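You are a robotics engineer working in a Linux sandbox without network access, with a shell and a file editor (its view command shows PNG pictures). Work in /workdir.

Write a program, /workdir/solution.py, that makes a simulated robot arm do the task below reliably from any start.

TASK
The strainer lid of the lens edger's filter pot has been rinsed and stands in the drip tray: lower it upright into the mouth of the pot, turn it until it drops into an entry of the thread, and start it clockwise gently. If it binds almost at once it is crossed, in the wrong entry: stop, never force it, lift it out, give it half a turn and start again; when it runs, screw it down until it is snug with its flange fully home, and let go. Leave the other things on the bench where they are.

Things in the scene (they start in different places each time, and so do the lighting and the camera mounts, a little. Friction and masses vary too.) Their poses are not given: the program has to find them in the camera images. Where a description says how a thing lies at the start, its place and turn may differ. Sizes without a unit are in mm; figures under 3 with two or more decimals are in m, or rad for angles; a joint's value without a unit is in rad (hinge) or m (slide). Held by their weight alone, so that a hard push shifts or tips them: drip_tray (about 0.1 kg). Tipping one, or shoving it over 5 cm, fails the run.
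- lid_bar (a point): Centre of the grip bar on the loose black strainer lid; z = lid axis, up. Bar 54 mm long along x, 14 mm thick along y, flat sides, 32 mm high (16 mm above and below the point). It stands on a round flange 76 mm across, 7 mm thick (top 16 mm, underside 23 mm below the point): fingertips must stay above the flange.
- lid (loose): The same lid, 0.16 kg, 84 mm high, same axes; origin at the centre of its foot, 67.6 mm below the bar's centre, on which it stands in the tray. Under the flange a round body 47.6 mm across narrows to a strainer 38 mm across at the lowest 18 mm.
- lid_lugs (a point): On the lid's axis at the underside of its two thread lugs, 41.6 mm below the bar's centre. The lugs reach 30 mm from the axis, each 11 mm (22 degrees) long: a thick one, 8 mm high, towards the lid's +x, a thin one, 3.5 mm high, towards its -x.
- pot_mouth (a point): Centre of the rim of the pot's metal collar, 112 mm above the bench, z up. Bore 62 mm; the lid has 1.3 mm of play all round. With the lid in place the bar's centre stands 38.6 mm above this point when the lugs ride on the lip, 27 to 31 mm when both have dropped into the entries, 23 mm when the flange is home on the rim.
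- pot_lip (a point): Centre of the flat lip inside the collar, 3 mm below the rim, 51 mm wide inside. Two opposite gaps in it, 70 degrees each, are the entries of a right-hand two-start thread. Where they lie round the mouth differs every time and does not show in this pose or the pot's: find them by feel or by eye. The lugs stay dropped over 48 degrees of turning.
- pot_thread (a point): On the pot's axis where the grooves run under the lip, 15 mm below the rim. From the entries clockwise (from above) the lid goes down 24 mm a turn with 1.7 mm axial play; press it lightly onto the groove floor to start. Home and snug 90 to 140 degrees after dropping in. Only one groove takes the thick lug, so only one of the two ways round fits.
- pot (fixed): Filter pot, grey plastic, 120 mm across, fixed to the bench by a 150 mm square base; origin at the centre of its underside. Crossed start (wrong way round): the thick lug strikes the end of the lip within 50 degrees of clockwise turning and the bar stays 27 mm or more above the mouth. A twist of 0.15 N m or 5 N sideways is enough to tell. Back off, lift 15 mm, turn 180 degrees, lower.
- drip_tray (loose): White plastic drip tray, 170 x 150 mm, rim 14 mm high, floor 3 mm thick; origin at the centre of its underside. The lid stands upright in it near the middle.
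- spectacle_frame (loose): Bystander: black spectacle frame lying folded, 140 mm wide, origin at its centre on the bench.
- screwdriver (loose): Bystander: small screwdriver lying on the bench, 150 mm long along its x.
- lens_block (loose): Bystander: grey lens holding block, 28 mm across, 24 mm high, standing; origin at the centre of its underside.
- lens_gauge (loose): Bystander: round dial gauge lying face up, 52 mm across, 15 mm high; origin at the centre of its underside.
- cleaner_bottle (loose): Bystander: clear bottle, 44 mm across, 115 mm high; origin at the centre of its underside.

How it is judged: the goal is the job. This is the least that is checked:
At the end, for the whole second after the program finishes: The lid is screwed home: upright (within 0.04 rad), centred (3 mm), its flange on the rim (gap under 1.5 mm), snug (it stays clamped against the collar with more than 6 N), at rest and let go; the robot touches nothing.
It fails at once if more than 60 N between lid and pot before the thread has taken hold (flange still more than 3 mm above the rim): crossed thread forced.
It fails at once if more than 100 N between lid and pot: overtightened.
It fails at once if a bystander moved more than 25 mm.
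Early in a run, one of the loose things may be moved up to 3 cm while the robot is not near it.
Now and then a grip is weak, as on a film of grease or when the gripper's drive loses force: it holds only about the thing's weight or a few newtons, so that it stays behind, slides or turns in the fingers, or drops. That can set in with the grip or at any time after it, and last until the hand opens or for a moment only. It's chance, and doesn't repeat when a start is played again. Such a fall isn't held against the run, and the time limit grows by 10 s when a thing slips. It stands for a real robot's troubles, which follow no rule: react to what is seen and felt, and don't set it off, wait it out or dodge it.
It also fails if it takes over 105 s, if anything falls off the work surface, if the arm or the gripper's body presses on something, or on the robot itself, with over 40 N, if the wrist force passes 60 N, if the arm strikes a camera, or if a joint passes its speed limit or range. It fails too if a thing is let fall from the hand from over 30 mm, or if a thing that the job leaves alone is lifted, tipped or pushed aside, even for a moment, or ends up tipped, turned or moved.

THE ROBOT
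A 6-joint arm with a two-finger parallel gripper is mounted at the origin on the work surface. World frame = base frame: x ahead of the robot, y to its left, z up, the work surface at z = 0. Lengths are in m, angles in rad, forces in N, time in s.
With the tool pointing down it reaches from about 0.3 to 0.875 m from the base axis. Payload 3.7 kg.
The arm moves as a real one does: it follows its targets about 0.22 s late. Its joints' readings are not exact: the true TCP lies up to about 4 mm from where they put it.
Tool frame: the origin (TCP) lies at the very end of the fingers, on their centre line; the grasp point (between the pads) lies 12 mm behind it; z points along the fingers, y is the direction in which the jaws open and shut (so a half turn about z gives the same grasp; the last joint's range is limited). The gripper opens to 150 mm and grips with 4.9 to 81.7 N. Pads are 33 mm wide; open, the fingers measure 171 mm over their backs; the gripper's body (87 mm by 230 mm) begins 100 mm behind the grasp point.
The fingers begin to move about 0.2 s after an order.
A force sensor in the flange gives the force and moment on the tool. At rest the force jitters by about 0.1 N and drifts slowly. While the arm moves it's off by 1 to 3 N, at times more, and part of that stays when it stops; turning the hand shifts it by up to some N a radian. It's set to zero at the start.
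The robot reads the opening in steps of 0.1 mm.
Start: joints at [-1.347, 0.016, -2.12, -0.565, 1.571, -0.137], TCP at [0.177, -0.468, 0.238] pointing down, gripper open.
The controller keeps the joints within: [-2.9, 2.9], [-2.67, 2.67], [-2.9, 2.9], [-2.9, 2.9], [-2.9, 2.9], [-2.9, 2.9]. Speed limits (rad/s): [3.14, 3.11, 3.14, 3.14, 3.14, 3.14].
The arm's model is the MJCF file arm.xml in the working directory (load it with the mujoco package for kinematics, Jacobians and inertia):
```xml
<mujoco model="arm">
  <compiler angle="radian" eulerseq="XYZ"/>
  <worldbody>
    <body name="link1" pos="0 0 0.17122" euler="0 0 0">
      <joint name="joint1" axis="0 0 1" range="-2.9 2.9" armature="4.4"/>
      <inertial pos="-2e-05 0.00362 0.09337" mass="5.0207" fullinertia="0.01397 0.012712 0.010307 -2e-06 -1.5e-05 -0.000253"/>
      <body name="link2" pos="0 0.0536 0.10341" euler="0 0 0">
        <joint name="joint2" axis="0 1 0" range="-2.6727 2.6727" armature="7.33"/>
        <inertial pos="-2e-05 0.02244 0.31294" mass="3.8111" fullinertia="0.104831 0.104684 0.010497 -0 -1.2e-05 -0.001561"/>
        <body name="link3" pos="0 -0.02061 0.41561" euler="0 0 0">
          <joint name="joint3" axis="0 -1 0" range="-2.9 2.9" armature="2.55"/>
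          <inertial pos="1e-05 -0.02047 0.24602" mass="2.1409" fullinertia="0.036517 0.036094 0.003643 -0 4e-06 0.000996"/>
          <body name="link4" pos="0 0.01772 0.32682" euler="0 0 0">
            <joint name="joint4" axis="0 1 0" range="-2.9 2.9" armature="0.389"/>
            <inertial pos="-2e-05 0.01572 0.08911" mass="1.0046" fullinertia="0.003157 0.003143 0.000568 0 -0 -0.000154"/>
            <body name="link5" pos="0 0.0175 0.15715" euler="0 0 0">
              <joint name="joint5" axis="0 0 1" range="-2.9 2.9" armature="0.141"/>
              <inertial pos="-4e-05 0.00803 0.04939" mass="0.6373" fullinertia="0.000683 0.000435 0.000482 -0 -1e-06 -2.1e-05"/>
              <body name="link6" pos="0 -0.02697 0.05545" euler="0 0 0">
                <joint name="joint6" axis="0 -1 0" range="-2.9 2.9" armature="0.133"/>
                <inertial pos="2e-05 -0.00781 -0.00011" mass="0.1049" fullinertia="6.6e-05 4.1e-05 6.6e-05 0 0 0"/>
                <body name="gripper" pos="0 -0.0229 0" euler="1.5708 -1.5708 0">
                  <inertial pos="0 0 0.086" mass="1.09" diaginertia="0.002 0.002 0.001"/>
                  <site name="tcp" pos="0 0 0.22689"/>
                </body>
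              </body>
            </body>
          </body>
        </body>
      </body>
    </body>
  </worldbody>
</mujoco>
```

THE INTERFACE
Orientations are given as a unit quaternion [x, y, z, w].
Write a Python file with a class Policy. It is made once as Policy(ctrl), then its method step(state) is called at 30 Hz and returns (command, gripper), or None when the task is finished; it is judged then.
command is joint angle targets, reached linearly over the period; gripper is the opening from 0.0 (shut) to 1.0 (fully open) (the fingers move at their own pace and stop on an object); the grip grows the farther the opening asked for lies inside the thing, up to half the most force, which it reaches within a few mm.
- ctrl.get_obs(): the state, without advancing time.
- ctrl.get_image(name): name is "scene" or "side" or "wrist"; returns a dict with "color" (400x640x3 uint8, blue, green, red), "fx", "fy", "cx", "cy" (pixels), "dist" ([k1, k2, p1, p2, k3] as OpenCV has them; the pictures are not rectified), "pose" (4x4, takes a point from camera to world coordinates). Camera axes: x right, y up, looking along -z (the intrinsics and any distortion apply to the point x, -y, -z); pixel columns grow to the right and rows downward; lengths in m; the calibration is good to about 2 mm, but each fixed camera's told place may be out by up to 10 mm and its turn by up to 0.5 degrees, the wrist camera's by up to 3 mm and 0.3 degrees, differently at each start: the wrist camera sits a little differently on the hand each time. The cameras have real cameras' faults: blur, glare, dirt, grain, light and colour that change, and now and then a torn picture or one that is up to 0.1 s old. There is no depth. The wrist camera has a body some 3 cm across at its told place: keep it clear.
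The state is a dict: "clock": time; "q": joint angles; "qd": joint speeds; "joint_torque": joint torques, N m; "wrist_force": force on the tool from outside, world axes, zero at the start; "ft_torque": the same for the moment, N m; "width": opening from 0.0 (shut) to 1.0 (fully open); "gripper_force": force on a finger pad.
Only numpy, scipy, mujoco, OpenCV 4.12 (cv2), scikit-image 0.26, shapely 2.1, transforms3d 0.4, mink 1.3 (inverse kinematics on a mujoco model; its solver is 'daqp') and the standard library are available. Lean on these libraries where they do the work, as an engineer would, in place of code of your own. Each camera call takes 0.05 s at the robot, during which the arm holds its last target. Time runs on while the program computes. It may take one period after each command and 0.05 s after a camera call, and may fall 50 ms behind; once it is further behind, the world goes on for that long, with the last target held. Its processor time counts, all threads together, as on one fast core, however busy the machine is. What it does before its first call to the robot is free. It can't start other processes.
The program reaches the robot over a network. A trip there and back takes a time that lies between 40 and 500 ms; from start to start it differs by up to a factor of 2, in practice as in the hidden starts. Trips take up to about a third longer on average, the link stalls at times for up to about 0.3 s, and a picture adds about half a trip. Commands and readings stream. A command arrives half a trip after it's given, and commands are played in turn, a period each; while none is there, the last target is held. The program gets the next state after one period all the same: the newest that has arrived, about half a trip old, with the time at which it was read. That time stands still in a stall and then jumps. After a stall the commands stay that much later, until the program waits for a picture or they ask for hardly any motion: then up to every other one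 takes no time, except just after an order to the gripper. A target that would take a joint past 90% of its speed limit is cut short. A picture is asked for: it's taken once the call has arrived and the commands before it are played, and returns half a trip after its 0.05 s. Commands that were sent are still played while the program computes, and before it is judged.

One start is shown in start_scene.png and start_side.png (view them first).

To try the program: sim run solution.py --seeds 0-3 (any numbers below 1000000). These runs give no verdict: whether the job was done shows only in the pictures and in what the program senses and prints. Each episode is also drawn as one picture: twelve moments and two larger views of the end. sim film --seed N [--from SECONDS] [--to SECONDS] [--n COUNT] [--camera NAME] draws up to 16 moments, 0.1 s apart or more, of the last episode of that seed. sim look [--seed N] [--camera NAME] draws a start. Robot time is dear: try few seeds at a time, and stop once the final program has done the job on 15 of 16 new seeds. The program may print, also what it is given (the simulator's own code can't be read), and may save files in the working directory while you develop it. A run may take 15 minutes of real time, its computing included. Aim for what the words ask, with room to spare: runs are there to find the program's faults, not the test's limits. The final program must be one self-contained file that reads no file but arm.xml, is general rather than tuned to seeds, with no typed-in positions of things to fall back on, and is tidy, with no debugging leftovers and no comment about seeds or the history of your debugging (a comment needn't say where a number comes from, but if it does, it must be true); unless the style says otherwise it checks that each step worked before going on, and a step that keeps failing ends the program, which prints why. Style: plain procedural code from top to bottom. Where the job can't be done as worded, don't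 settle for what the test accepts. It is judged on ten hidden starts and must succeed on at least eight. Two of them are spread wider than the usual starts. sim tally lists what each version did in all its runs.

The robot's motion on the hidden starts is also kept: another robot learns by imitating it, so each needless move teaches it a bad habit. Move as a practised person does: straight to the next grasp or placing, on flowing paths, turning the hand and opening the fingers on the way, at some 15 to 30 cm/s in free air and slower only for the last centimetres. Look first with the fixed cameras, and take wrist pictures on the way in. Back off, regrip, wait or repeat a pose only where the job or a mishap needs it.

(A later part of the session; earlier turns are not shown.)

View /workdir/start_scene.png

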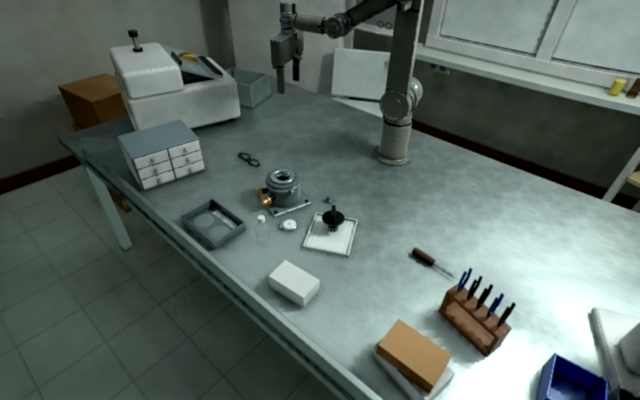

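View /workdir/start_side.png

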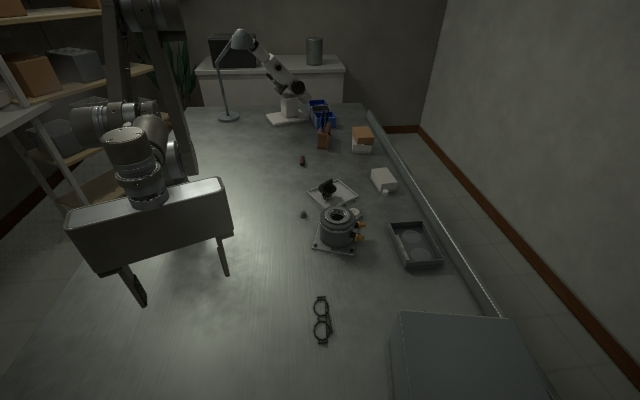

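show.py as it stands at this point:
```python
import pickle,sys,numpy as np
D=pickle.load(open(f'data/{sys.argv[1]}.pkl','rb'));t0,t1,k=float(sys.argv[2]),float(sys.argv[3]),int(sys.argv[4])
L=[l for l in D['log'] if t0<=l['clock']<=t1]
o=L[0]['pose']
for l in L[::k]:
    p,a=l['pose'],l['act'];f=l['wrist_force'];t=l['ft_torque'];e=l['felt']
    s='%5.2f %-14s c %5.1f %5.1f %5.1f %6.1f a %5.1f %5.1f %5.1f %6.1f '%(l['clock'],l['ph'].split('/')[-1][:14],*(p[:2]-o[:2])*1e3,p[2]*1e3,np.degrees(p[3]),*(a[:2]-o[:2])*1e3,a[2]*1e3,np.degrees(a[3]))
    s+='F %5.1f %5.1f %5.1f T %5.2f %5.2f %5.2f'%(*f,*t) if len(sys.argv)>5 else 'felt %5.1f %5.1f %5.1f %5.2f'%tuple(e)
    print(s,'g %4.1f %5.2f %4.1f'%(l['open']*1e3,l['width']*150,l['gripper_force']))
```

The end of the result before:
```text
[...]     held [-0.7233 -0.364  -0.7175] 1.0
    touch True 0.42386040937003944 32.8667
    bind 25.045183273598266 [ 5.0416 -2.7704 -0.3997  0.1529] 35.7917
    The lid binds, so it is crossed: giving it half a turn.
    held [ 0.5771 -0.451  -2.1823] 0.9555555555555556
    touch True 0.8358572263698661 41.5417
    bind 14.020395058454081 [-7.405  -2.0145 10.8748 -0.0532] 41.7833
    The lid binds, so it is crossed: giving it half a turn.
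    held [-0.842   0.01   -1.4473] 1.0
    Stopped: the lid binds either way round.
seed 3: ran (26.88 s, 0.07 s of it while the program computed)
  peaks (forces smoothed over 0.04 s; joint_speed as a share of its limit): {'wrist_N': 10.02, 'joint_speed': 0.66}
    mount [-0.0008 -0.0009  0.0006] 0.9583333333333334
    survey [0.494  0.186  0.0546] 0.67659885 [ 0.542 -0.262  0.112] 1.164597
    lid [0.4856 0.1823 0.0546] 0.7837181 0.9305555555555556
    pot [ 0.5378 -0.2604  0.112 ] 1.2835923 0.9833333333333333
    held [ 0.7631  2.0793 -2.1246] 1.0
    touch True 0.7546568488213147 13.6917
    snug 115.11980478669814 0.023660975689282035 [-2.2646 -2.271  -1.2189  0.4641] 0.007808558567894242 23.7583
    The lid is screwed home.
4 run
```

```bash
cd /workdir; python show.py d_0 12.5 21 4; echo; python show.py d_3 12.5 27 5
```

```text
12.52 lower_until_to c   0.0   0.0 131.5    6.0 a   0.0  -0.0 133.7    6.0 felt   0.1   0.1   0.2 -0.00 g  6.0 13.92 21.4
12.65 lower_until_to c   0.0   0.0 131.1    6.0 a  -0.0  -0.0 132.6    6.0 felt   0.0   0.1   0.2 -0.01 g  6.0 13.92 21.4
12.76 lower_until_to c   0.0   0.0 130.7    6.0 a  -0.0  -0.0 132.0    6.0 felt   0.1   0.1   0.4 -0.00 g  6.0 13.92 21.4
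12.92 lower_until_to c   0.0   0.0 130.3    6.0 a   0.0   0.0 131.6    6.0 felt   0.1   0.1   0.2 -0.01 g  6.0 13.92 21.4
13.05 lower_until_to c   0.0   0.0 129.9    6.0 a   0.2   0.1 131.4    6.0 felt  -0.3  -0.1   2.1 -0.02 g  6.0 13.92 21.4
13.18 thread_runs    c   0.0   0.0 130.5    4.8 a   0.5   0.2 131.3    6.0 felt  -0.4  -0.5   3.9 -0.01 g  6.0 13.92 21.4
13.31 thread_runs    c   0.0   0.0 130.4    3.2 a   0.5   0.2 130.9    6.0 felt   0.2  -0.5   3.5 -0.02 g  6.0 13.92 21.4
13.46 thread_runs    c   0.0   0.0 130.3    2.0 a   0.3   0.1 130.5    5.6 felt   0.1   0.1   3.6  0.02 g  6.0 13.92 21.4
13.58 thread_runs    c   0.0   0.0 130.3    1.1 a   0.2   0.1 130.4    4.6 felt   0.1   0.1   2.9 -0.00 g  6.0 13.92 21.4
13.68 thread_runs    c   0.0   0.0 130.2    0.5 a   0.1   0.1 130.4    3.6 felt   0.1   0.1   2.5  0.01 g  6.0 13.92 21.4
13.85 thread_runs    c   0.0   0.0 130.1   -0.0 a   0.0   0.1 130.3    2.1 felt   0.2   0.2   2.4 -0.01 g  6.0 13.92 21.4
13.98 thread_runs    c   0.0   0.0 130.1   -0.4 a  -0.0   0.1 130.2    1.2 felt   0.1   0.2   2.9  0.01 g  6.0 13.92 21.4
14.08 thread_runs    c   0.0   0.0 130.0   -0.8 a  -0.1   0.1 130.2    0.7 felt   0.1   0.2   2.1  0.00 g  6.0 13.92 21.4
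14.24 thread_runs    c   0.0   0.0 130.0   -1.2 a  -0.1   0.1 130.2    0.1 felt   0.1   0.2   2.3  0.00 g  6.0 13.92 21.4
14.38 thread_runs    c   0.0   0.0 129.9   -1.6 a  -0.2   0.1 130.1   -0.4 felt   0.2   0.2   2.0  0.01 g  6.0 13.92 21.4
14.53 thread_runs    c   0.0   0.0 129.9   -2.0 a  -0.2   0.1 130.1   -0.8 felt   0.0   0.1   3.3 -0.01 g  6.0 13.92 21.4
14.66 thread_runs    c   0.0   0.0 129.8   -2.4 a  -0.2   0.1 130.0   -1.2 felt   0.1   0.1   3.3 -0.00 g  6.0 13.92 21.4
14.77 thread_runs    c   0.0   0.0 129.8   -2.8 a  -0.2   0.1 129.9   -1.6 felt   0.1   0.1   3.5 -0.00 g  6.0 13.92 21.4
14.89 thread_runs    c   0.0   0.0 129.8   -3.2 a  -0.2   0.2 129.9   -1.9 felt  -0.2   0.1   3.6 -0.00 g  6.0 13.92 21.4
15.03 thread_runs    c   0.0   0.0 129.8   -3.6 a  -0.1   0.2 129.8   -2.4 felt  -0.0   0.2   3.6  0.00 g  6.0 13.92 21.4
15.18 thread_runs    c   0.0   0.0 129.7   -4.0 a  -0.1   0.2 129.8   -2.8 felt  -0.1   0.2   3.8 -0.00 g  6.0 13.92 21.4
15.30 thread_runs    c   0.0   0.0 129.7   -4.4 a  -0.1   0.1 129.8   -3.2 felt   0.1   0.9   3.5  0.02 g  6.0 13.92 21.4
15.45 thread_runs    c   0.0   0.0 129.7   -4.8 a  -0.1   0.2 129.8   -3.6 felt   0.3   1.5   2.9  0.04 g  6.0 13.92 21.4
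15.57 thread_runs    c   0.0   0.0 129.6   -5.2 a  -0.1   0.3 129.7   -4.0 felt   0.5   2.1   2.5  0.05 g  6.0 13.92 21.4
15.72 thread_runs    c   0.0   0.1 129.6   -5.6 a  -0.1   0.4 129.7   -4.4 felt   0.9   3.2   1.8  0.08 g  6.0 13.92 21.4
15.83 thread_runs    c   0.0   0.1 129.5   -6.0 a  -0.1   0.4 129.7   -4.8 felt   0.9   4.1   1.4  0.10 g  6.0 13.92 21.4
15.98 glide_in_mouth c   0.0   0.2 129.5   -3.2 a  -0.1   0.5 129.7   -5.2 felt   0.9   5.3   1.2  0.13 g  6.0 13.92 21.4
16.11 glide_in_mouth c   0.0   0.3 130.5   -3.0 a  -0.1   0.6 129.7   -5.6 felt   0.9   5.9   1.4  0.14 g  6.0 13.92 21.4
16.23 glide_in_mouth c   0.0   0.4 134.7   -1.9 a  -0.0   0.7 129.7   -5.9 felt   0.7   6.1   1.8  0.14 g  6.0 13.92 21.4
16.38 glide_in_mouth c   0.0   0.5 140.9   -0.4 a   0.1   0.3 129.6   -4.3 felt  -0.2   3.2   3.5  0.03 g  6.0 13.92 21.4
16.51 glide_in_mouth c   0.0   0.5 145.0    0.6 a  -0.6  -0.1 129.7   -3.1 felt   1.2   3.3   0.8  0.06 g  6.0 13.92 21.4
16.65 glide_in_mouth c   0.0   0.6 146.0    0.8 a  -0.9  -0.5 133.4   -2.0 felt   0.1   1.8  -0.6  0.04 g  6.0 13.92 21.4
16.77 hold           c   0.0   0.6 146.0    0.8 a  -0.2  -0.5 138.6   -0.9 felt   0.1   0.2  -0.5 -0.00 g  6.0 13.92 21.4
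16.91 hold           c   0.0   0.6 146.0    0.8 a   0.4  -0.3 143.4    0.1 felt   0.2   0.1   0.2 -0.01 g  6.0 13.92 21.4
17.31 open_fingers   c   1.7   0.6 146.0    0.8 a   1.7   0.4 145.7    0.8 felt   0.0   0.1  -0.2 -0.00 g 28.0 13.92 21.4
17.44 open_fingers   c   1.7   0.6 146.0    0.8 a   1.7   0.5 145.8    0.8 felt   0.0  -0.0  -0.5 -0.01 g 28.0 13.92 21.4
17.57 open_fingers   c   1.7   0.6 146.0    0.8 a   1.7   0.6 145.9    0.8 felt  -0.0  -0.1  -0.4 -0.01 g 28.0 13.92 21.4
17.71 glide          c   1.7   0.6 145.8    0.8 a   2.0   0.7 146.3    0.8 felt  -0.0  -0.1   0.7  0.00 g 28.0 25.96  0.0
17.84 glide          c   1.7   0.6 143.3    0.7 a   2.0   0.7 146.4    0.8 felt  -0.0   0.0   1.0  0.01 g 28.0 27.85  0.0
17.98 glide          c   1.7   0.6 138.6    0.5 a   2.0   0.7 146.4    0.8 felt   0.0   0.0   1.0  0.00 g 28.0 27.97  0.0
18.12 glide          c   1.7   0.6 136.0    0.4 a   2.4   0.9 146.5    0.8 felt   0.0  -0.0   1.1 -0.00 g 28.0 27.97  0.0
18.23 glide          c   1.7   0.6 135.7    0.4 a   2.7   1.0 144.5    0.7 felt  -0.0   0.0   1.4  0.00 g 28.0 27.97  0.0
18.38 close_fingers  c   1.7   0.6 135.7    0.4 a   1.7   0.6 138.9    0.5 felt   0.1   0.0   2.1 -0.01 g  6.0 27.97  0.0
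18.51 close_fingers  c   1.7   0.6 135.7    0.4 a   1.6   0.6 136.4    0.4 felt   0.1   0.1   2.3 -0.01 g  6.0 27.97  0.0
18.63 close_fingers  c   1.7   0.6 135.7    0.4 a   1.8   0.6 136.0    0.4 felt   0.1   0.1   2.2 -0.01 g  6.0 27.97  0.0
18.77 close_fingers  c   1.7   0.6 135.7    0.4 a   1.8   0.7 136.0    0.4 felt   0.1   0.1   2.0 -0.01 g  6.0 25.96  0.0
18.90 glide_in_mouth c   1.7   0.6 135.8    0.4 a   1.9   0.7 136.0    0.4 felt   0.8  -0.4   0.2 -0.01 g  6.0 13.81 40.7
19.04 glide_in_mouth c   1.7   0.6 137.4    1.1 a   1.9   0.7 136.0    0.4 felt   0.1  -0.4   0.2 -0.02 g  6.0 13.81 40.7
19.15 glide_in_mouth c   1.7   0.6 142.0    2.8 a   1.9   0.7 135.9    0.4 felt  -0.0  -0.5   1.0 -0.02 g  6.0 13.81 40.7
19.32 glide_in_mouth c   1.7   0.6 145.4    4.2 a   1.9   0.7 135.9    0.5 felt  -0.2  -0.8   1.5 -0.02 g  6.0 13.81 40.7
19.45 glide_in_mouth c   1.7   0.6 146.0    4.4 a   1.3   0.4 136.9    1.5 felt   4.0   0.9  -3.4 -0.01 g  6.0 13.81 40.7
19.55 hold           c   1.8   0.6 146.0    4.4 a   1.4   0.5 140.0    2.5 felt   2.9   1.0  -3.0 -0.01 g  6.0 13.81 40.7
19.68 hold           c   1.8   0.6 146.0    4.4 a   1.5   0.5 143.6    3.6 felt   1.4   0.7  -2.3  0.01 g  6.0 13.81 40.7
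20.07 open_fingers   c   0.2   0.5 146.0    4.4 a  -0.0   0.5 145.7    4.4 felt   0.9   0.5  -2.6  0.01 g 28.0 13.81 40.7
20.21 open_fingers   c   0.2   0.5 146.0    4.4 a  -0.0   0.5 145.8    4.4 felt   0.6   0.4  -2.5  0.01 g 28.0 13.81 40.7
20.35 open_fingers   c   0.2   0.5 146.0    4.4 a   0.0   0.5 145.9    4.4 felt   0.1   0.2  -1.5  0.02 g 28.0 14.51  0.0
20.45 glide          c   0.2   0.5 145.8    4.4 a   0.2   0.6 146.1    4.4 felt  -0.3   0.2  -0.5  0.01 g 28.0 25.13  0.0
20.62 glide          c   0.2   0.5 143.3    4.3 a   0.2   0.6 146.2    4.4 felt  -0.2   0.1  -0.9  0.01 g 28.0 27.97  0.0
20.73 glide          c   0.2   0.5 138.5    4.1 a   0.2   0.6 146.2    4.4 felt  -0.2   0.0  -0.9  0.01 g 28.0 27.97  0.0
20.87 glide          c   0.2   0.5 135.9    4.0 a   0.6   0.7 146.4    4.4 felt  -0.3   0.0  -0.6  0.01 g 28.0 27.97  0.0

12.51 lower_until_to c   0.0   0.0 135.8   56.0 a   0.0   0.0 139.7   56.0 felt  -0.0   0.0   0.2  0.01 g  6.0 13.81 40.8
12.68 lower_until_to c   0.0   0.0 134.3   56.0 a   0.0   0.0 138.1   56.0 felt   0.0  -0.0  -0.0 -0.00 g  6.0 13.81 40.8
12.86 lower_until_to c   0.0   0.0 132.8   56.0 a   0.0   0.0 136.5   56.0 felt  -0.0   0.1   0.6 -0.00 g  6.0 13.81 40.8
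12.99 lower_until_to c   0.0   0.0 131.9   56.0 a   0.0   0.0 135.3   56.0 felt  -0.0   0.0  -0.2 -0.00 g  6.0 13.81 40.8
13.19 lower_until_to c   0.0   0.0 131.4   56.0 a   0.0   0.0 133.6   56.0 felt  -0.0   0.1   0.1  0.00 g  6.0 13.81 40.8
13.34 lower_until_to c   0.0   0.0 130.9   56.0 a  -0.0   0.0 132.4   56.0 felt  -0.1   0.0   0.3  0.01 g  6.0 13.81 40.8
13.50 lower_until_to c   0.0   0.0 130.4   56.0 a   0.1  -0.1 131.9   56.0 felt   0.0   0.2   1.2  0.00 g  6.0 13.81 40.8
13.69 thread_runs    c   0.0   0.0 131.0   55.6 a   0.5  -0.3 131.8   56.0 felt  -0.2   0.5   3.7  0.01 g  6.0 13.81 40.8
13.85 thread_runs    c   0.0   0.0 130.9   53.6 a   0.7  -0.4 131.7   56.0 felt  -0.5   0.9   7.8  0.02 g  6.0 13.81 40.8
13.99 thread_runs    c   0.0   0.0 130.9   52.0 a   0.9  -0.5 131.7   56.0 felt  -0.7   1.2   9.1  0.03 g  6.0 13.81 40.8
14.18 thread_runs    c   0.0   0.0 131.0   50.9 a   0.9  -0.5 131.6   54.6 felt  -0.3   0.9   6.7  0.02 g  6.0 13.81 40.8
14.32 thread_runs    c   0.0   0.0 131.0   50.2 a   0.8  -0.5 131.5   53.2 felt  -0.5   0.9   7.9  0.01 g  6.0 13.81 40.8
14.53 thread_runs    c   0.0   0.0 131.1   49.7 a   0.7  -0.4 131.4   51.6 felt  -0.3   1.0   7.0  0.01 g  6.0 13.81 40.8
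14.68 thread_runs    c   0.0   0.0 131.1   49.2 a   0.6  -0.4 131.4   50.7 felt  -0.4   0.9   7.3  0.01 g  6.0 13.81 40.8
14.85 thread_runs    c   0.0   0.0 131.2   48.7 a   0.6  -0.4 131.3   50.0 felt  -0.3   1.0   7.5  0.02 g  6.0 13.81 40.8
14.93 thread_runs    c   0.0   0.1 131.3   48.2 a   0.6  -0.3 131.3   49.7 felt  -0.3   1.0   7.6  0.02 g  6.0 13.81 40.8
15.18 thread_runs    c   0.0   0.1 131.3   48.0 a   0.5  -0.3 131.3   49.0 felt  -0.3   1.0   8.0  0.02 g  6.0 13.81 40.8
15.35 thread_runs    c   0.0   0.1 131.4   47.5 a   0.5  -0.3 131.3   48.7 felt  -0.2   1.0   7.9  0.03 g  6.0 13.81 40.8
15.52 thread_runs    c   0.0   0.1 131.5   47.0 a   0.5  -0.3 131.2   48.4 felt  -0.3   1.1   7.8  0.02 g  6.0 13.81 40.8
15.68 thread_runs    c   0.0   0.1 131.5   46.5 a   0.5  -0.3 131.2   48.0 felt  -0.3   1.1   8.6  0.01 g  6.0 13.81 40.8
15.86 thread_runs    c   0.0   0.1 131.6   46.0 a   0.4  -0.3 131.2   47.5 felt  -0.2   1.2   8.8  0.03 g  6.0 13.81 40.8
16.01 thread_runs    c   0.0   0.1 131.7   45.5 a   0.4  -0.2 131.2   47.0 felt  -0.2   1.2   9.3  0.01 g  6.0 13.81 40.8
16.19 thread_runs    c   0.0   0.1 131.8   45.0 a   0.3  -0.2 131.2   46.5 felt   0.0   1.2   8.1  0.02 g  6.0 13.81 40.8
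16.34 thread_runs    c   0.0   0.1 131.9   44.5 a   0.3  -0.1 131.1   46.0 felt   0.0   1.2   8.0  0.02 g  6.0 13.81 40.8
16.50 thread_runs    c   0.0   0.1 132.0   44.0 a   0.2  -0.1 131.1   45.6 felt   0.1   1.1   7.5  0.02 g  6.0 13.81 40.8
16.67 thread_runs    c   0.0   0.1 132.0   43.5 a  -0.1   0.1 131.2   45.0 felt   1.5   0.3   4.4 -0.03 g  6.0 13.81 40.8
16.86 thread_runs    c   0.0   0.1 132.0   43.0 a  -0.3   0.2 131.3   44.5 felt   0.7   0.1   1.5 -0.02 g  6.0 13.81 40.8
17.02 thread_runs    c   0.0   0.1 131.9   42.5 a  -0.5   0.3 131.3   44.0 felt   0.1   0.2   1.0  0.01 g  6.0 13.81 40.8
17.19 thread_runs    c   0.0   0.1 131.8   42.0 a  -0.5   0.2 131.4   43.5 felt   0.0   0.1   0.8 -0.01 g  6.0 13.81 40.8
17.32 thread_runs    c   0.0   0.1 131.7   41.5 a  -0.5   0.2 131.5   43.1 felt   0.0   0.0   0.6 -0.01 g  6.0 13.81 40.8
17.49 thread_runs    c   0.0   0.1 131.6   41.0 a  -0.5   0.2 131.5   42.6 felt   0.0   0.0   0.5 -0.00 g  6.0 13.81 40.8
17.68 thread_runs    c   0.0   0.1 131.4   40.5 a  -0.5   0.2 131.5   42.0 felt   0.0   0.0   0.7 -0.01 g  6.0 13.81 40.8
17.86 run_down       c   0.0   0.1 131.3   39.9 a  -0.2   0.0 131.7   41.5 felt   0.1   0.1   0.4  0.01 g  6.0 13.81 40.8
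18.02 run_down       c   0.0   0.1 131.2   37.4 a  -0.1  -0.0 131.8   41.0 felt   0.0   0.0   0.6 -0.00 g  6.0 13.81 40.8
18.18 run_down       c   0.0   0.1 130.8   32.4 a   0.0  -0.1 131.9   40.5 felt   0.1   0.0   0.8  0.00 g  6.0 13.81 40.8
18.35 run_down       c   0.0   0.1 130.4   25.7 a   0.1  -0.1 132.0   39.6 felt   0.1  -0.1   0.6 -0.00 g  6.0 13.81 40.8
18.52 run_down       c   0.0   0.1 130.0   19.1 a   0.2  -0.1 131.6   37.0 felt   0.0  -0.0   0.5 -0.01 g  6.0 13.81 40.8
18.68 run_down       c   0.0   0.1 129.5   12.4 a   0.3  -0.1 131.4   32.4 felt   0.0   0.0  -0.0  0.01 g  6.0 13.81 40.8
18.85 run_down       c   0.0   0.1 129.1    5.7 a   0.3  -0.1 130.9   26.0 felt   0.0   0.1   0.3 -0.00 g  6.0 13.81 40.8
19.02 run_down       c   0.0   0.1 128.6   -0.9 a   0.3  -0.1 130.5   19.1 felt   0.1   0.0   0.7 -0.02 g  6.0 13.81 40.8
19.18 run_down       c   0.0   0.1 128.2   -7.6 a   0.3  -0.1 130.0   12.8 felt   0.0   0.0  -0.4 -0.02 g  6.0 13.81 40.8
19.36 run_down       c   0.0   0.1 127.7  -14.3 a   0.3  -0.1 129.6    5.8 felt   0.0  -0.0   0.6 -0.01 g  6.0 13.81 40.8
19.50 run_down       c   0.0   0.1 127.5  -20.9 a   0.3  -0.1 129.2    0.1 felt   0.0   0.0  -0.6 -0.01 g  6.0 13.81 40.8
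19.68 run_down       c   0.0   0.1 127.5  -27.4 a   0.3  -0.1 128.7   -6.9 felt   0.1   0.0   1.2 -0.01 g  6.0 13.81 40.8
19.84 run_down       c   0.0   0.1 127.5  -31.3 a   0.3  -0.1 128.3  -13.5 felt   0.0  -0.2   1.0 -0.01 g  6.0 13.81 40.8
20.02 run_down       c   0.0   0.1 127.5  -33.2 a   0.3  -0.2 128.0  -20.9 felt   0.2  -1.0   0.2 -0.02 g  6.0 13.81 40.8
20.18 tighten        c   0.0   0.1 127.4  -34.0 a   0.0  -0.3 127.7  -26.6 felt   0.1  -2.5  -2.1  0.02 g  6.0 13.81 40.8
20.34 tighten        c   0.0   0.0 127.4  -34.7 a  -0.1  -0.4 127.5  -30.4 felt   1.0  -3.7  -3.7  0.05 g  6.0 13.92 40.8
20.52 tighten        c   0.0  -0.0 127.3  -35.3 a  -0.2  -0.4 127.4  -32.8 felt   1.9  -4.6  -5.7  0.08 g  6.0 13.92 40.8
20.69 tighten        c   0.1  -0.2 127.2  -36.0 a  -0.2  -0.4 127.3  -33.9 felt   2.6  -5.2  -6.3  0.08 g  6.0 13.92 40.8
20.84 tighten        c   0.1  -0.3 127.0  -36.6 a  -0.2  -0.4 127.3  -34.6 felt   2.1  -4.9  -5.9  0.09 g  6.0 13.92 40.8
21.02 tighten        c   0.2  -0.4 126.9  -37.2 a  -0.2  -0.4 127.2  -35.3 felt   1.5  -5.0  -5.6  0.08 g  6.0 13.92 40.8
21.18 tighten        c   0.2  -0.5 126.8  -37.8 a  -0.1  -0.3 127.2  -35.9 felt   0.7  -5.0  -4.2  0.06 g  6.0 13.92 40.8
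21.35 tighten        c   0.2  -0.6 126.8  -38.5 a   0.0  -0.3 127.1  -36.5 felt   0.2  -4.8  -2.8  0.04 g  6.0 13.92 40.8
21.51 tighten        c   0.2  -0.7 126.7  -39.2 a   0.1  -0.3 127.0  -37.1 felt  -0.1  -4.6  -1.7  0.05 g  6.0 13.92 40.8
21.68 tighten        c   0.2  -0.8 126.7  -39.8 a   0.2  -0.3 126.9  -37.7 felt   0.1  -4.5  -0.8  0.03 g  6.0 13.92 40.8
21.85 tighten        c   0.2  -0.9 126.7  -40.5 a   0.3  -0.3 126.9  -38.4 felt   0.2  -4.2   0.4  0.03 g  6.0 13.92 40.8
22.02 tighten        c   0.2  -0.9 126.7  -41.2 a   0.4  -0.3 126.8  -39.1 felt  -0.1  -3.7  -0.0  0.03 g  6.0 13.92 40.8
22.18 tighten        c   0.2  -1.0 126.7  -41.8 a   0.4  -0.4 126.8  -39.7 felt  -0.3  -2.8   0.3  0.05 g  6.0 13.81 40.8
22.34 tighten        c   0.2  -1.0 126.7  -42.5 a   0.3  -0.5 126.8  -40.4 felt  -0.6  -1.8   1.3  0.07 g  6.0 13.81 40.8
22.51 tighten        c   0.2  -1.1 126.7  -43.1 a   0.3  -0.6 126.7  -41.1 felt  -1.2  -1.0   1.5  0.09 g  6.0 13.81 40.8
22.68 tighten        c   0.1  -1.1 126.7  -43.7 a   0.3  -0.8 126.7  -41.8 felt  -1.8  -0.7   1.7  0.12 g  6.0 13.81 40.8
22.86 tighten        c   0.1  -1.1 126.7  -44.2 a   0.2  -0.9 126.7  -42.5 felt  -2.2  -0.3   1.6  0.13 g  6.0 13.81 40.8
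23.02 tighten        c   0.1  -1.1 126.7  -44.7 a   0.1  -1.0 126.7  -43.1 felt  -2.4  -0.4   1.6  0.18 g  6.0 13.81 40.8
23.19 tighten        c   0.0  -1.1 126.7  -45.0 a   0.0  -1.1 126.7  -43.7 felt  -2.6  -0.6   1.2  0.23 g  6.0 13.81 40.8
23.36 tighten        c  -0.0  -1.1 126.7  -45.3 a  -0.0  -1.2 126.7  -44.2 felt  -2.5  -1.1   0.6  0.29 g  6.0 13.81 40.8
23.52 tighten        c  -0.1  -1.1 126.7  -45.5 a  -0.1  -1.2 126.7  -44.7 felt  -2.3  -1.6  -0.7  0.36 g  6.0 13.92 40.8
23.68 tighten        c  -0.1  -1.1 126.7  -45.6 a  -0.1  -1.3 126.7  -45.0 felt  -2.3  -2.1  -1.0  0.45 g  6.0 13.92 40.8
23.85 open_fingers   c  -0.1  -1.1 126.7  -45.1 a  -0.1  -1.3 126.7  -45.2 felt  -2.1  -2.4  -1.0  0.50 g 30.0 13.92 40.8
23.98 open_fingers   c  -0.1  -1.1 126.7  -45.1 a  -0.1  -1.3 126.7  -45.4 felt  -1.9  -2.5  -1.1  0.54 g 30.0 13.92 40.8
24.17 open_fingers   c  -0.1  -1.1 126.7  -45.1 a  -0.1  -1.3 126.7  -45.5 felt  -1.9  -2.6  -1.3  0.52 g 30.0 13.92 40.8
24.33 glide          c  -0.1  -1.1 126.9  -45.1 a   0.4  -0.7 126.7  -45.3 felt   0.0   0.0   2.3 -0.00 g 30.0 26.20  0.0
24.52 glide          c  -0.1  -1.1 134.7  -45.1 a   0.2  -0.9 126.8  -45.2 felt   0.1   0.0   2.5 -0.01 g 30.0 29.97  0.0
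24.68 glide          c  -0.1  -1.1 156.7  -45.1 a   0.2  -1.1 126.8  -45.1 felt   0.1   0.0   2.3 -0.00 g 30.0 29.97  0.0
24.86 glide          c  -0.1  -1.1 178.7  -45.1 a  -0.1  -1.0 127.4  -45.1 felt   0.2   0.0   1.6 -0.00 g 30.0 29.97  0.0
25.02 glide          c  -0.1  -1.1 186.5  -45.1 a  -0.8  -0.6 135.7  -45.1 felt   0.1   0.0   1.1 -0.00 g 30.0 29.97  0.0
25.18 hold           c  -0.1  -1.1 186.7  -45.1 a   0.1  -1.2 156.6  -45.1 felt   0.1  -0.0   1.8 -0.01 g 30.0 29.97  0.0
25.32 hold           c  -0.1  -1.1 186.7  -45.1 a   0.7  -1.6 174.5  -45.1 felt   0.1  -0.0   3.3 -0.01 g 30.0 29.97  0.0
```

```bash
cd /workdir; cat > grip.py <<'E'
import pickle,sys,numpy as np
for n in sys.argv[1:]:
    L=pickle.load(open(f'data/{n}.pkl','rb'))['log'];prev=None;out=[]
    for i,l in enumerate(L[:-2]):
        k=(round(l['gripper_force']/3)*3,round(l['width']*150/2)*2 if l['open']<.01 and l['width']<.11 else 99)
        k2=(round(L[i+2]['gripper_force']/3)*3,round(L[i+2]['width']*150/2)*2 if l['open']<.01 and l['width']<.11 else 99)
        if k==k2 and k!=prev: out.append('%.1f:%s z%.0f F%.0f w%d'%(l['clock'],l['ph'].split('/')[1][:6] if '/' in l['ph'] else '',l['act'][2]*1e3,l['gripper_force'],k[1]));prev=k
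    print(n,' | '.join(out[1:]))
E
python grip.py d_0 d_1 d_2 d_3; python show.py d_1 5.6 7.3 2 r | cut -c1-20,45-;  python show.py d_1 23.5 30.5 6
```

```text
d_0 5.2:bring_ z62 F41 w14 | 5.4:bring_ z62 F22 w14 | 17.0:half_t z145 F21 w99 | 17.6:half_t z146 F0 w99 | 18.9:half_t z136 F41 w14 | 19.8:half_t z145 F41 w99 | 20.4:half_t z146 F0 w99 | 21.6:half_t z136 F41 w14 | 21.8:half_t z136 F7 w14 | 22.5:half_t z145 F6 w99 | 23.1:half_t z146 F0 w99
d_1 6.2:bring_ z62 F41 w14 | 6.5:bring_ z62 F9 w14 | 6.9:pick_u z90 F0 w99 | 11.1:bring_ z62 F41 w14 | 29.7:let_go z127 F41 w99 | 30.1:let_go z127 F0 w99
d_2 5.1:bring_ z62 F41 w14 | 10.9:drop_i z145 F41 w99 | 11.5:drop_i z145 F0 w99 | 12.6:drop_i z139 F41 w14 | 13.1:drop_i z139 F41 w99 | 13.6:drop_i z139 F0 w99 | 14.8:drop_i z132 F41 w14
d_3 5.9:bring_ z62 F41 w14 | 23.8:let_go z127 F41 w99 | 24.2:let_go z127 F0 w99
 5.62 glide         9.0 a   0.8   0.3  84.1  158.3 F  -6.7   4.1   0.1 T  0.02  0.07  0.01 g 36.0 35.99  0.0
 5.70 close_fingers 9.0 a   0.5   0.1  75.9  158.7 F  -6.3   3.1  -0.6 T  0.03  0.07  0.02 g  6.0 35.99  0.0
 5.76 close_fingers 9.0 a   0.3   0.0  70.8  158.8 F  -5.9   3.9  -0.5 T  0.04  0.07  0.02 g  6.0 35.99  0.0
 5.83 close_fingers 9.0 a   0.1  -0.1  66.6  158.9 F  -6.0   3.5  -0.5 T  0.02  0.05  0.02 g  6.0 35.99  0.0
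 5.89 close_fingers 9.0 a   0.1  -0.1  64.3  158.9 F  -6.4   4.2  -0.7 T  0.04  0.07 -0.00 g  6.0 35.99  0.0
 5.96 close_fingers 9.0 a   0.2   0.0  63.3  159.0 F  -6.6   4.2  -0.1 T  0.03  0.08  0.02 g  6.0 35.99  0.0
 6.03 close_fingers 9.0 a   0.3   0.2  62.9  159.0 F  -6.7   3.8  -0.2 T  0.02  0.06  0.01 g  6.0 35.75  0.0
 6.10 close_fingers 9.0 a   0.4   0.2  62.7  159.0 F  -6.5   4.1   0.5 T  0.03  0.07  0.01 g  6.0 27.61  0.0
 6.15 close_fingers 9.0 a   0.4   0.2  62.6  159.0 F  -6.5   4.0   0.2 T  0.03  0.07  0.02 g  6.0 19.59  0.0
 6.23 carry         9.0 a   0.4   0.3  62.4  159.0 F  -7.5   4.1   2.0 T -0.06  0.37 -0.01 g  6.0 13.81 40.8
 6.30 carry         9.0 a   0.4   0.3  62.4  159.0 F  -7.8   3.6   3.4 T -0.15  0.42  0.01 g  6.0 13.81 40.8
 6.36 carry         9.0 a   0.4   0.3  62.4  159.0 F  -8.1   3.7   4.3 T -0.20  0.49  0.01 g  6.0 13.81 40.8
 6.43 carry         9.0 a   0.4   0.3  62.2  159.0 F  -6.3   4.9   1.2 T  0.02  0.03  0.02 g  6.0 13.92 10.8
 6.49 carry         9.0 a   0.3   0.2  62.0  159.0 F  -6.0   4.4   0.4 T  0.17 -0.01  0.03 g  6.0 13.92  8.6
 6.54 carry         9.0 a   0.2   0.2  62.0  159.0 F  -6.1   4.5   0.5 T  0.15 -0.02  0.02 g  6.0 13.92  8.5
 6.62 carry         9.0 a  -0.2  -0.0  61.9  159.0 F  -5.4   4.3  -0.2 T  0.11 -0.08  0.03 g  6.0 13.92  8.4
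 6.67 carry         9.0 a  -1.0  -0.5  62.3  159.0 F  -6.0   3.9  -0.2 T  0.07  0.03 -0.01 g  6.0 13.92  8.4
 6.76 carry         8.8 a  -1.8  -0.9  66.7  159.0 F  -5.8   3.3  -1.2 T  0.08  0.04  0.01 g  6.0 13.92  8.4
 6.83 carry         8.2 a  -1.5  -0.8  73.5  159.0 F  -6.6   4.2  -2.5 T -0.04  0.07  0.01 g  6.0 13.92  8.4
 6.89 carry         6.9 a  -1.1  -0.5  82.7  159.0 F  -6.1   2.7  -1.9 T -0.02  0.08  0.01 g  6.0 13.57  8.0
 6.97 glide         5.9 a  -0.7  -0.3  95.5  159.0 F  -6.4   4.4   0.1 T  0.01  0.04 -0.01 g 80.0  7.55  0.0
 7.01 glide         5.5 a  -0.5  -0.2 103.4  159.0 F  -6.8   3.3  -0.9 T  0.02  0.06  0.02 g 80.0  6.61  0.0
 7.09 glide         4.4 a  -0.1  -0.5 120.3  158.7 F  -6.2   4.8  -0.3 T  0.05  0.07  0.01 g 80.0  6.14  0.0
 7.14 glide         2.2 a   0.4  -1.5 130.8  158.3 F  -6.2   5.4  -0.1 T  0.05  0.07  0.00 g 80.0  6.02  0.0
 7.22 glide         8.5 a   2.1  -4.0 147.1  157.3 F  -5.9   2.8  -0.4 T -0.00  0.04  0.02 g 80.0  6.02  0.0
 7.29 glide         3.4 a   3.1  -5.6 155.6  156.6 F  -5.8   2.6   1.0 T  0.01  0.04  0.02 g 80.0  8.85  0.0
23.52 run_down       c   0.0   0.0 130.7  -50.0 a  -0.2   0.2 130.8  -44.4 felt   0.3  -0.1   2.6 -0.00 g  6.0 13.81 40.8
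23.73 run_down       c   0.0   0.0 130.2  -57.6 a  -0.1   0.2 130.7  -46.3 felt   0.1   0.0   1.1 -0.01 g  6.0 13.81 40.8
23.93 run_down       c   0.0   0.0 129.6  -65.6 a  -0.1   0.0 130.4  -51.2 felt   0.0   0.0   0.8 -0.01 g  6.0 13.81 40.8
24.13 run_down       c   0.0   0.0 129.1  -73.6 a  -0.0  -0.1 129.9  -58.7 felt  -0.0  -0.0   1.1 -0.04 g  6.0 13.81 40.8
24.32 run_down       c   0.0   0.0 128.6  -81.6 a   0.0  -0.2 129.5  -66.0 felt  -0.1   0.0   0.4 -0.04 g  6.0 13.81 40.8
24.52 run_down       c   0.0   0.0 128.0  -89.6 a   0.1  -0.4 129.0  -74.3 felt  -0.1  -0.0  -0.4 -0.04 g  6.0 13.81 40.8
24.73 run_down       c   0.0   0.0 127.5  -97.6 a  -0.0  -0.4 128.5  -82.3 felt  -0.2  -0.2   0.3 -0.07 g  6.0 13.81 40.8
24.93 run_down       c   0.0   0.0 127.1 -105.6 a  -0.1  -0.5 127.9  -90.6 felt  -0.5  -0.2  -0.2 -0.05 g  6.0 13.81 40.8
25.13 run_down       c  -0.0  -0.0 127.1 -113.2 a  -0.2  -0.7 127.4  -98.6 felt  -0.7  -1.0   0.5 -0.06 g  6.0 13.81 40.8
25.32 run_down       c  -0.0  -0.0 127.1 -117.1 a  -0.3  -0.7 127.0 -106.3 felt  -1.2  -0.7   0.6 -0.08 g  6.0 13.81 40.8
25.53 tighten        c  -0.0  -0.0 127.1 -118.7 a  -0.4  -0.7 126.8 -113.3 felt  -1.2  -0.5   0.2 -0.06 g  6.0 13.81 40.8
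25.73 tighten        c  -0.0  -0.0 127.1 -119.5 a  -0.4  -0.7 126.8 -116.9 felt  -1.2  -1.2   0.4 -0.06 g  6.0 13.81 40.8
25.93 tighten        c  -0.1  -0.0 127.1 -120.3 a  -0.4  -0.7 126.8 -118.6 felt  -2.0  -1.1   0.2 -0.09 g  6.0 13.81 40.8
26.12 tighten        c  -0.1  -0.1 127.1 -121.1 a  -0.5  -0.7 126.8 -119.6 felt  -2.5  -1.5   0.5 -0.06 g  6.0 13.81 40.8
26.33 tighten        c  -0.2  -0.1 127.1 -121.9 a  -0.5  -0.7 126.8 -120.5 felt  -3.3  -2.0   1.0 -0.06 g  6.0 13.81 40.8
26.53 tighten        c  -0.3  -0.1 127.1 -122.7 a  -0.5  -0.6 126.8 -121.3 felt  -4.4  -3.0   1.2 -0.03 g  6.0 13.81 40.8
26.73 tighten        c  -0.4  -0.2 127.1 -123.5 a  -0.5  -0.6 126.8 -122.0 felt  -5.0  -3.3   3.0 -0.02 g  6.0 13.81 40.9
26.80 tighten        c  -0.5  -0.3 127.1 -124.2 a  -0.5  -0.6 126.8 -122.3 felt  -5.2  -3.3   3.3 -0.02 g  6.0 13.81 40.9
27.10 tighten        c  -0.7  -0.4 127.1 -125.0 a  -0.5  -0.6 126.8 -123.3 felt  -5.7  -3.3   3.5 -0.01 g  6.0 13.81 40.9
27.32 tighten        c  -0.8  -0.4 127.1 -125.7 a  -0.5  -0.6 126.8 -124.0 felt  -6.1  -3.4   3.6 -0.00 g  6.0 13.81 40.9
27.52 tighten        c  -1.0  -0.5 127.1 -126.5 a  -0.6  -0.6 126.8 -124.8 felt  -6.2  -3.5   4.0 -0.01 g  6.0 13.81 40.9
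27.72 tighten        c  -1.1  -0.6 127.1 -127.2 a  -0.7  -0.5 126.7 -125.5 felt  -6.1  -3.5   4.4  0.01 g  6.0 13.81 40.9
27.93 tighten        c  -1.3  -0.7 127.1 -127.9 a  -0.8  -0.4 126.7 -126.3 felt  -6.3  -3.5   4.1  0.01 g  6.0 13.81 40.9
28.12 tighten        c  -1.5  -0.8 127.1 -128.6 a  -0.9  -0.3 126.7 -127.0 felt  -6.4  -3.4   4.6  0.03 g  6.0 13.81 40.9
28.33 tighten        c  -1.7  -0.8 127.1 -129.3 a  -1.0  -0.3 126.7 -127.7 felt  -6.4  -3.1   4.3  0.04 g  6.0 13.81 40.9
28.52 tighten        c  -1.8  -0.9 127.1 -129.9 a  -1.1  -0.2 126.7 -128.4 felt  -6.5  -3.0   4.8  0.05 g  6.0 13.81 40.9
28.73 tighten        c  -2.0  -1.0 127.1 -130.6 a  -1.2  -0.1 126.7 -129.1 felt  -6.2  -2.4   3.8  0.06 g  6.0 13.81 40.9
28.93 tighten        c  -2.1  -1.0 127.1 -131.1 a  -1.4  -0.0 126.7 -129.7 felt  -4.5  -1.7   2.2  0.12 g  6.0 13.81 40.9
29.13 tighten        c  -2.2  -1.0 127.1 -131.4 a  -1.6   0.0 126.7 -130.4 felt  -2.1  -0.8  -0.0  0.22 g  6.0 13.81 40.9
29.32 tighten        c  -2.2  -1.0 127.0 -131.6 a  -1.7   0.0 126.7 -130.9 felt   0.2   0.1  -2.2  0.30 g  6.0 13.81 40.9
29.52 tighten        c  -2.2  -1.0 127.0 -131.8 a  -1.8   0.0 126.7 -131.3 felt   1.8   0.8  -3.1  0.35 g  6.0 13.81 40.9
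29.73 open_fingers   c  -2.2  -1.0 126.9 -131.5 a  -1.8   0.0 126.7 -131.5 felt   1.4   0.8  -2.9  0.39 g 30.0 13.81 40.9
29.93 open_fingers   c  -2.2  -1.0 126.9 -131.5 a  -1.8   0.0 126.7 -131.7 felt   0.8   1.0  -2.3  0.39 g 30.0 13.81 40.9
30.13 open_fingers   c  -2.2  -1.0 126.9 -131.5 a  -1.8  -0.0 126.7 -131.7 felt   1.5   1.5  -2.1  0.13 g 30.0 14.04  4.0
30.33 glide          c  -2.2  -1.0 128.5 -131.5 a  -2.1  -1.5 127.5 -131.6 felt  -0.2  -0.0   1.4 -0.10 g 30.0 29.50  0.0
```

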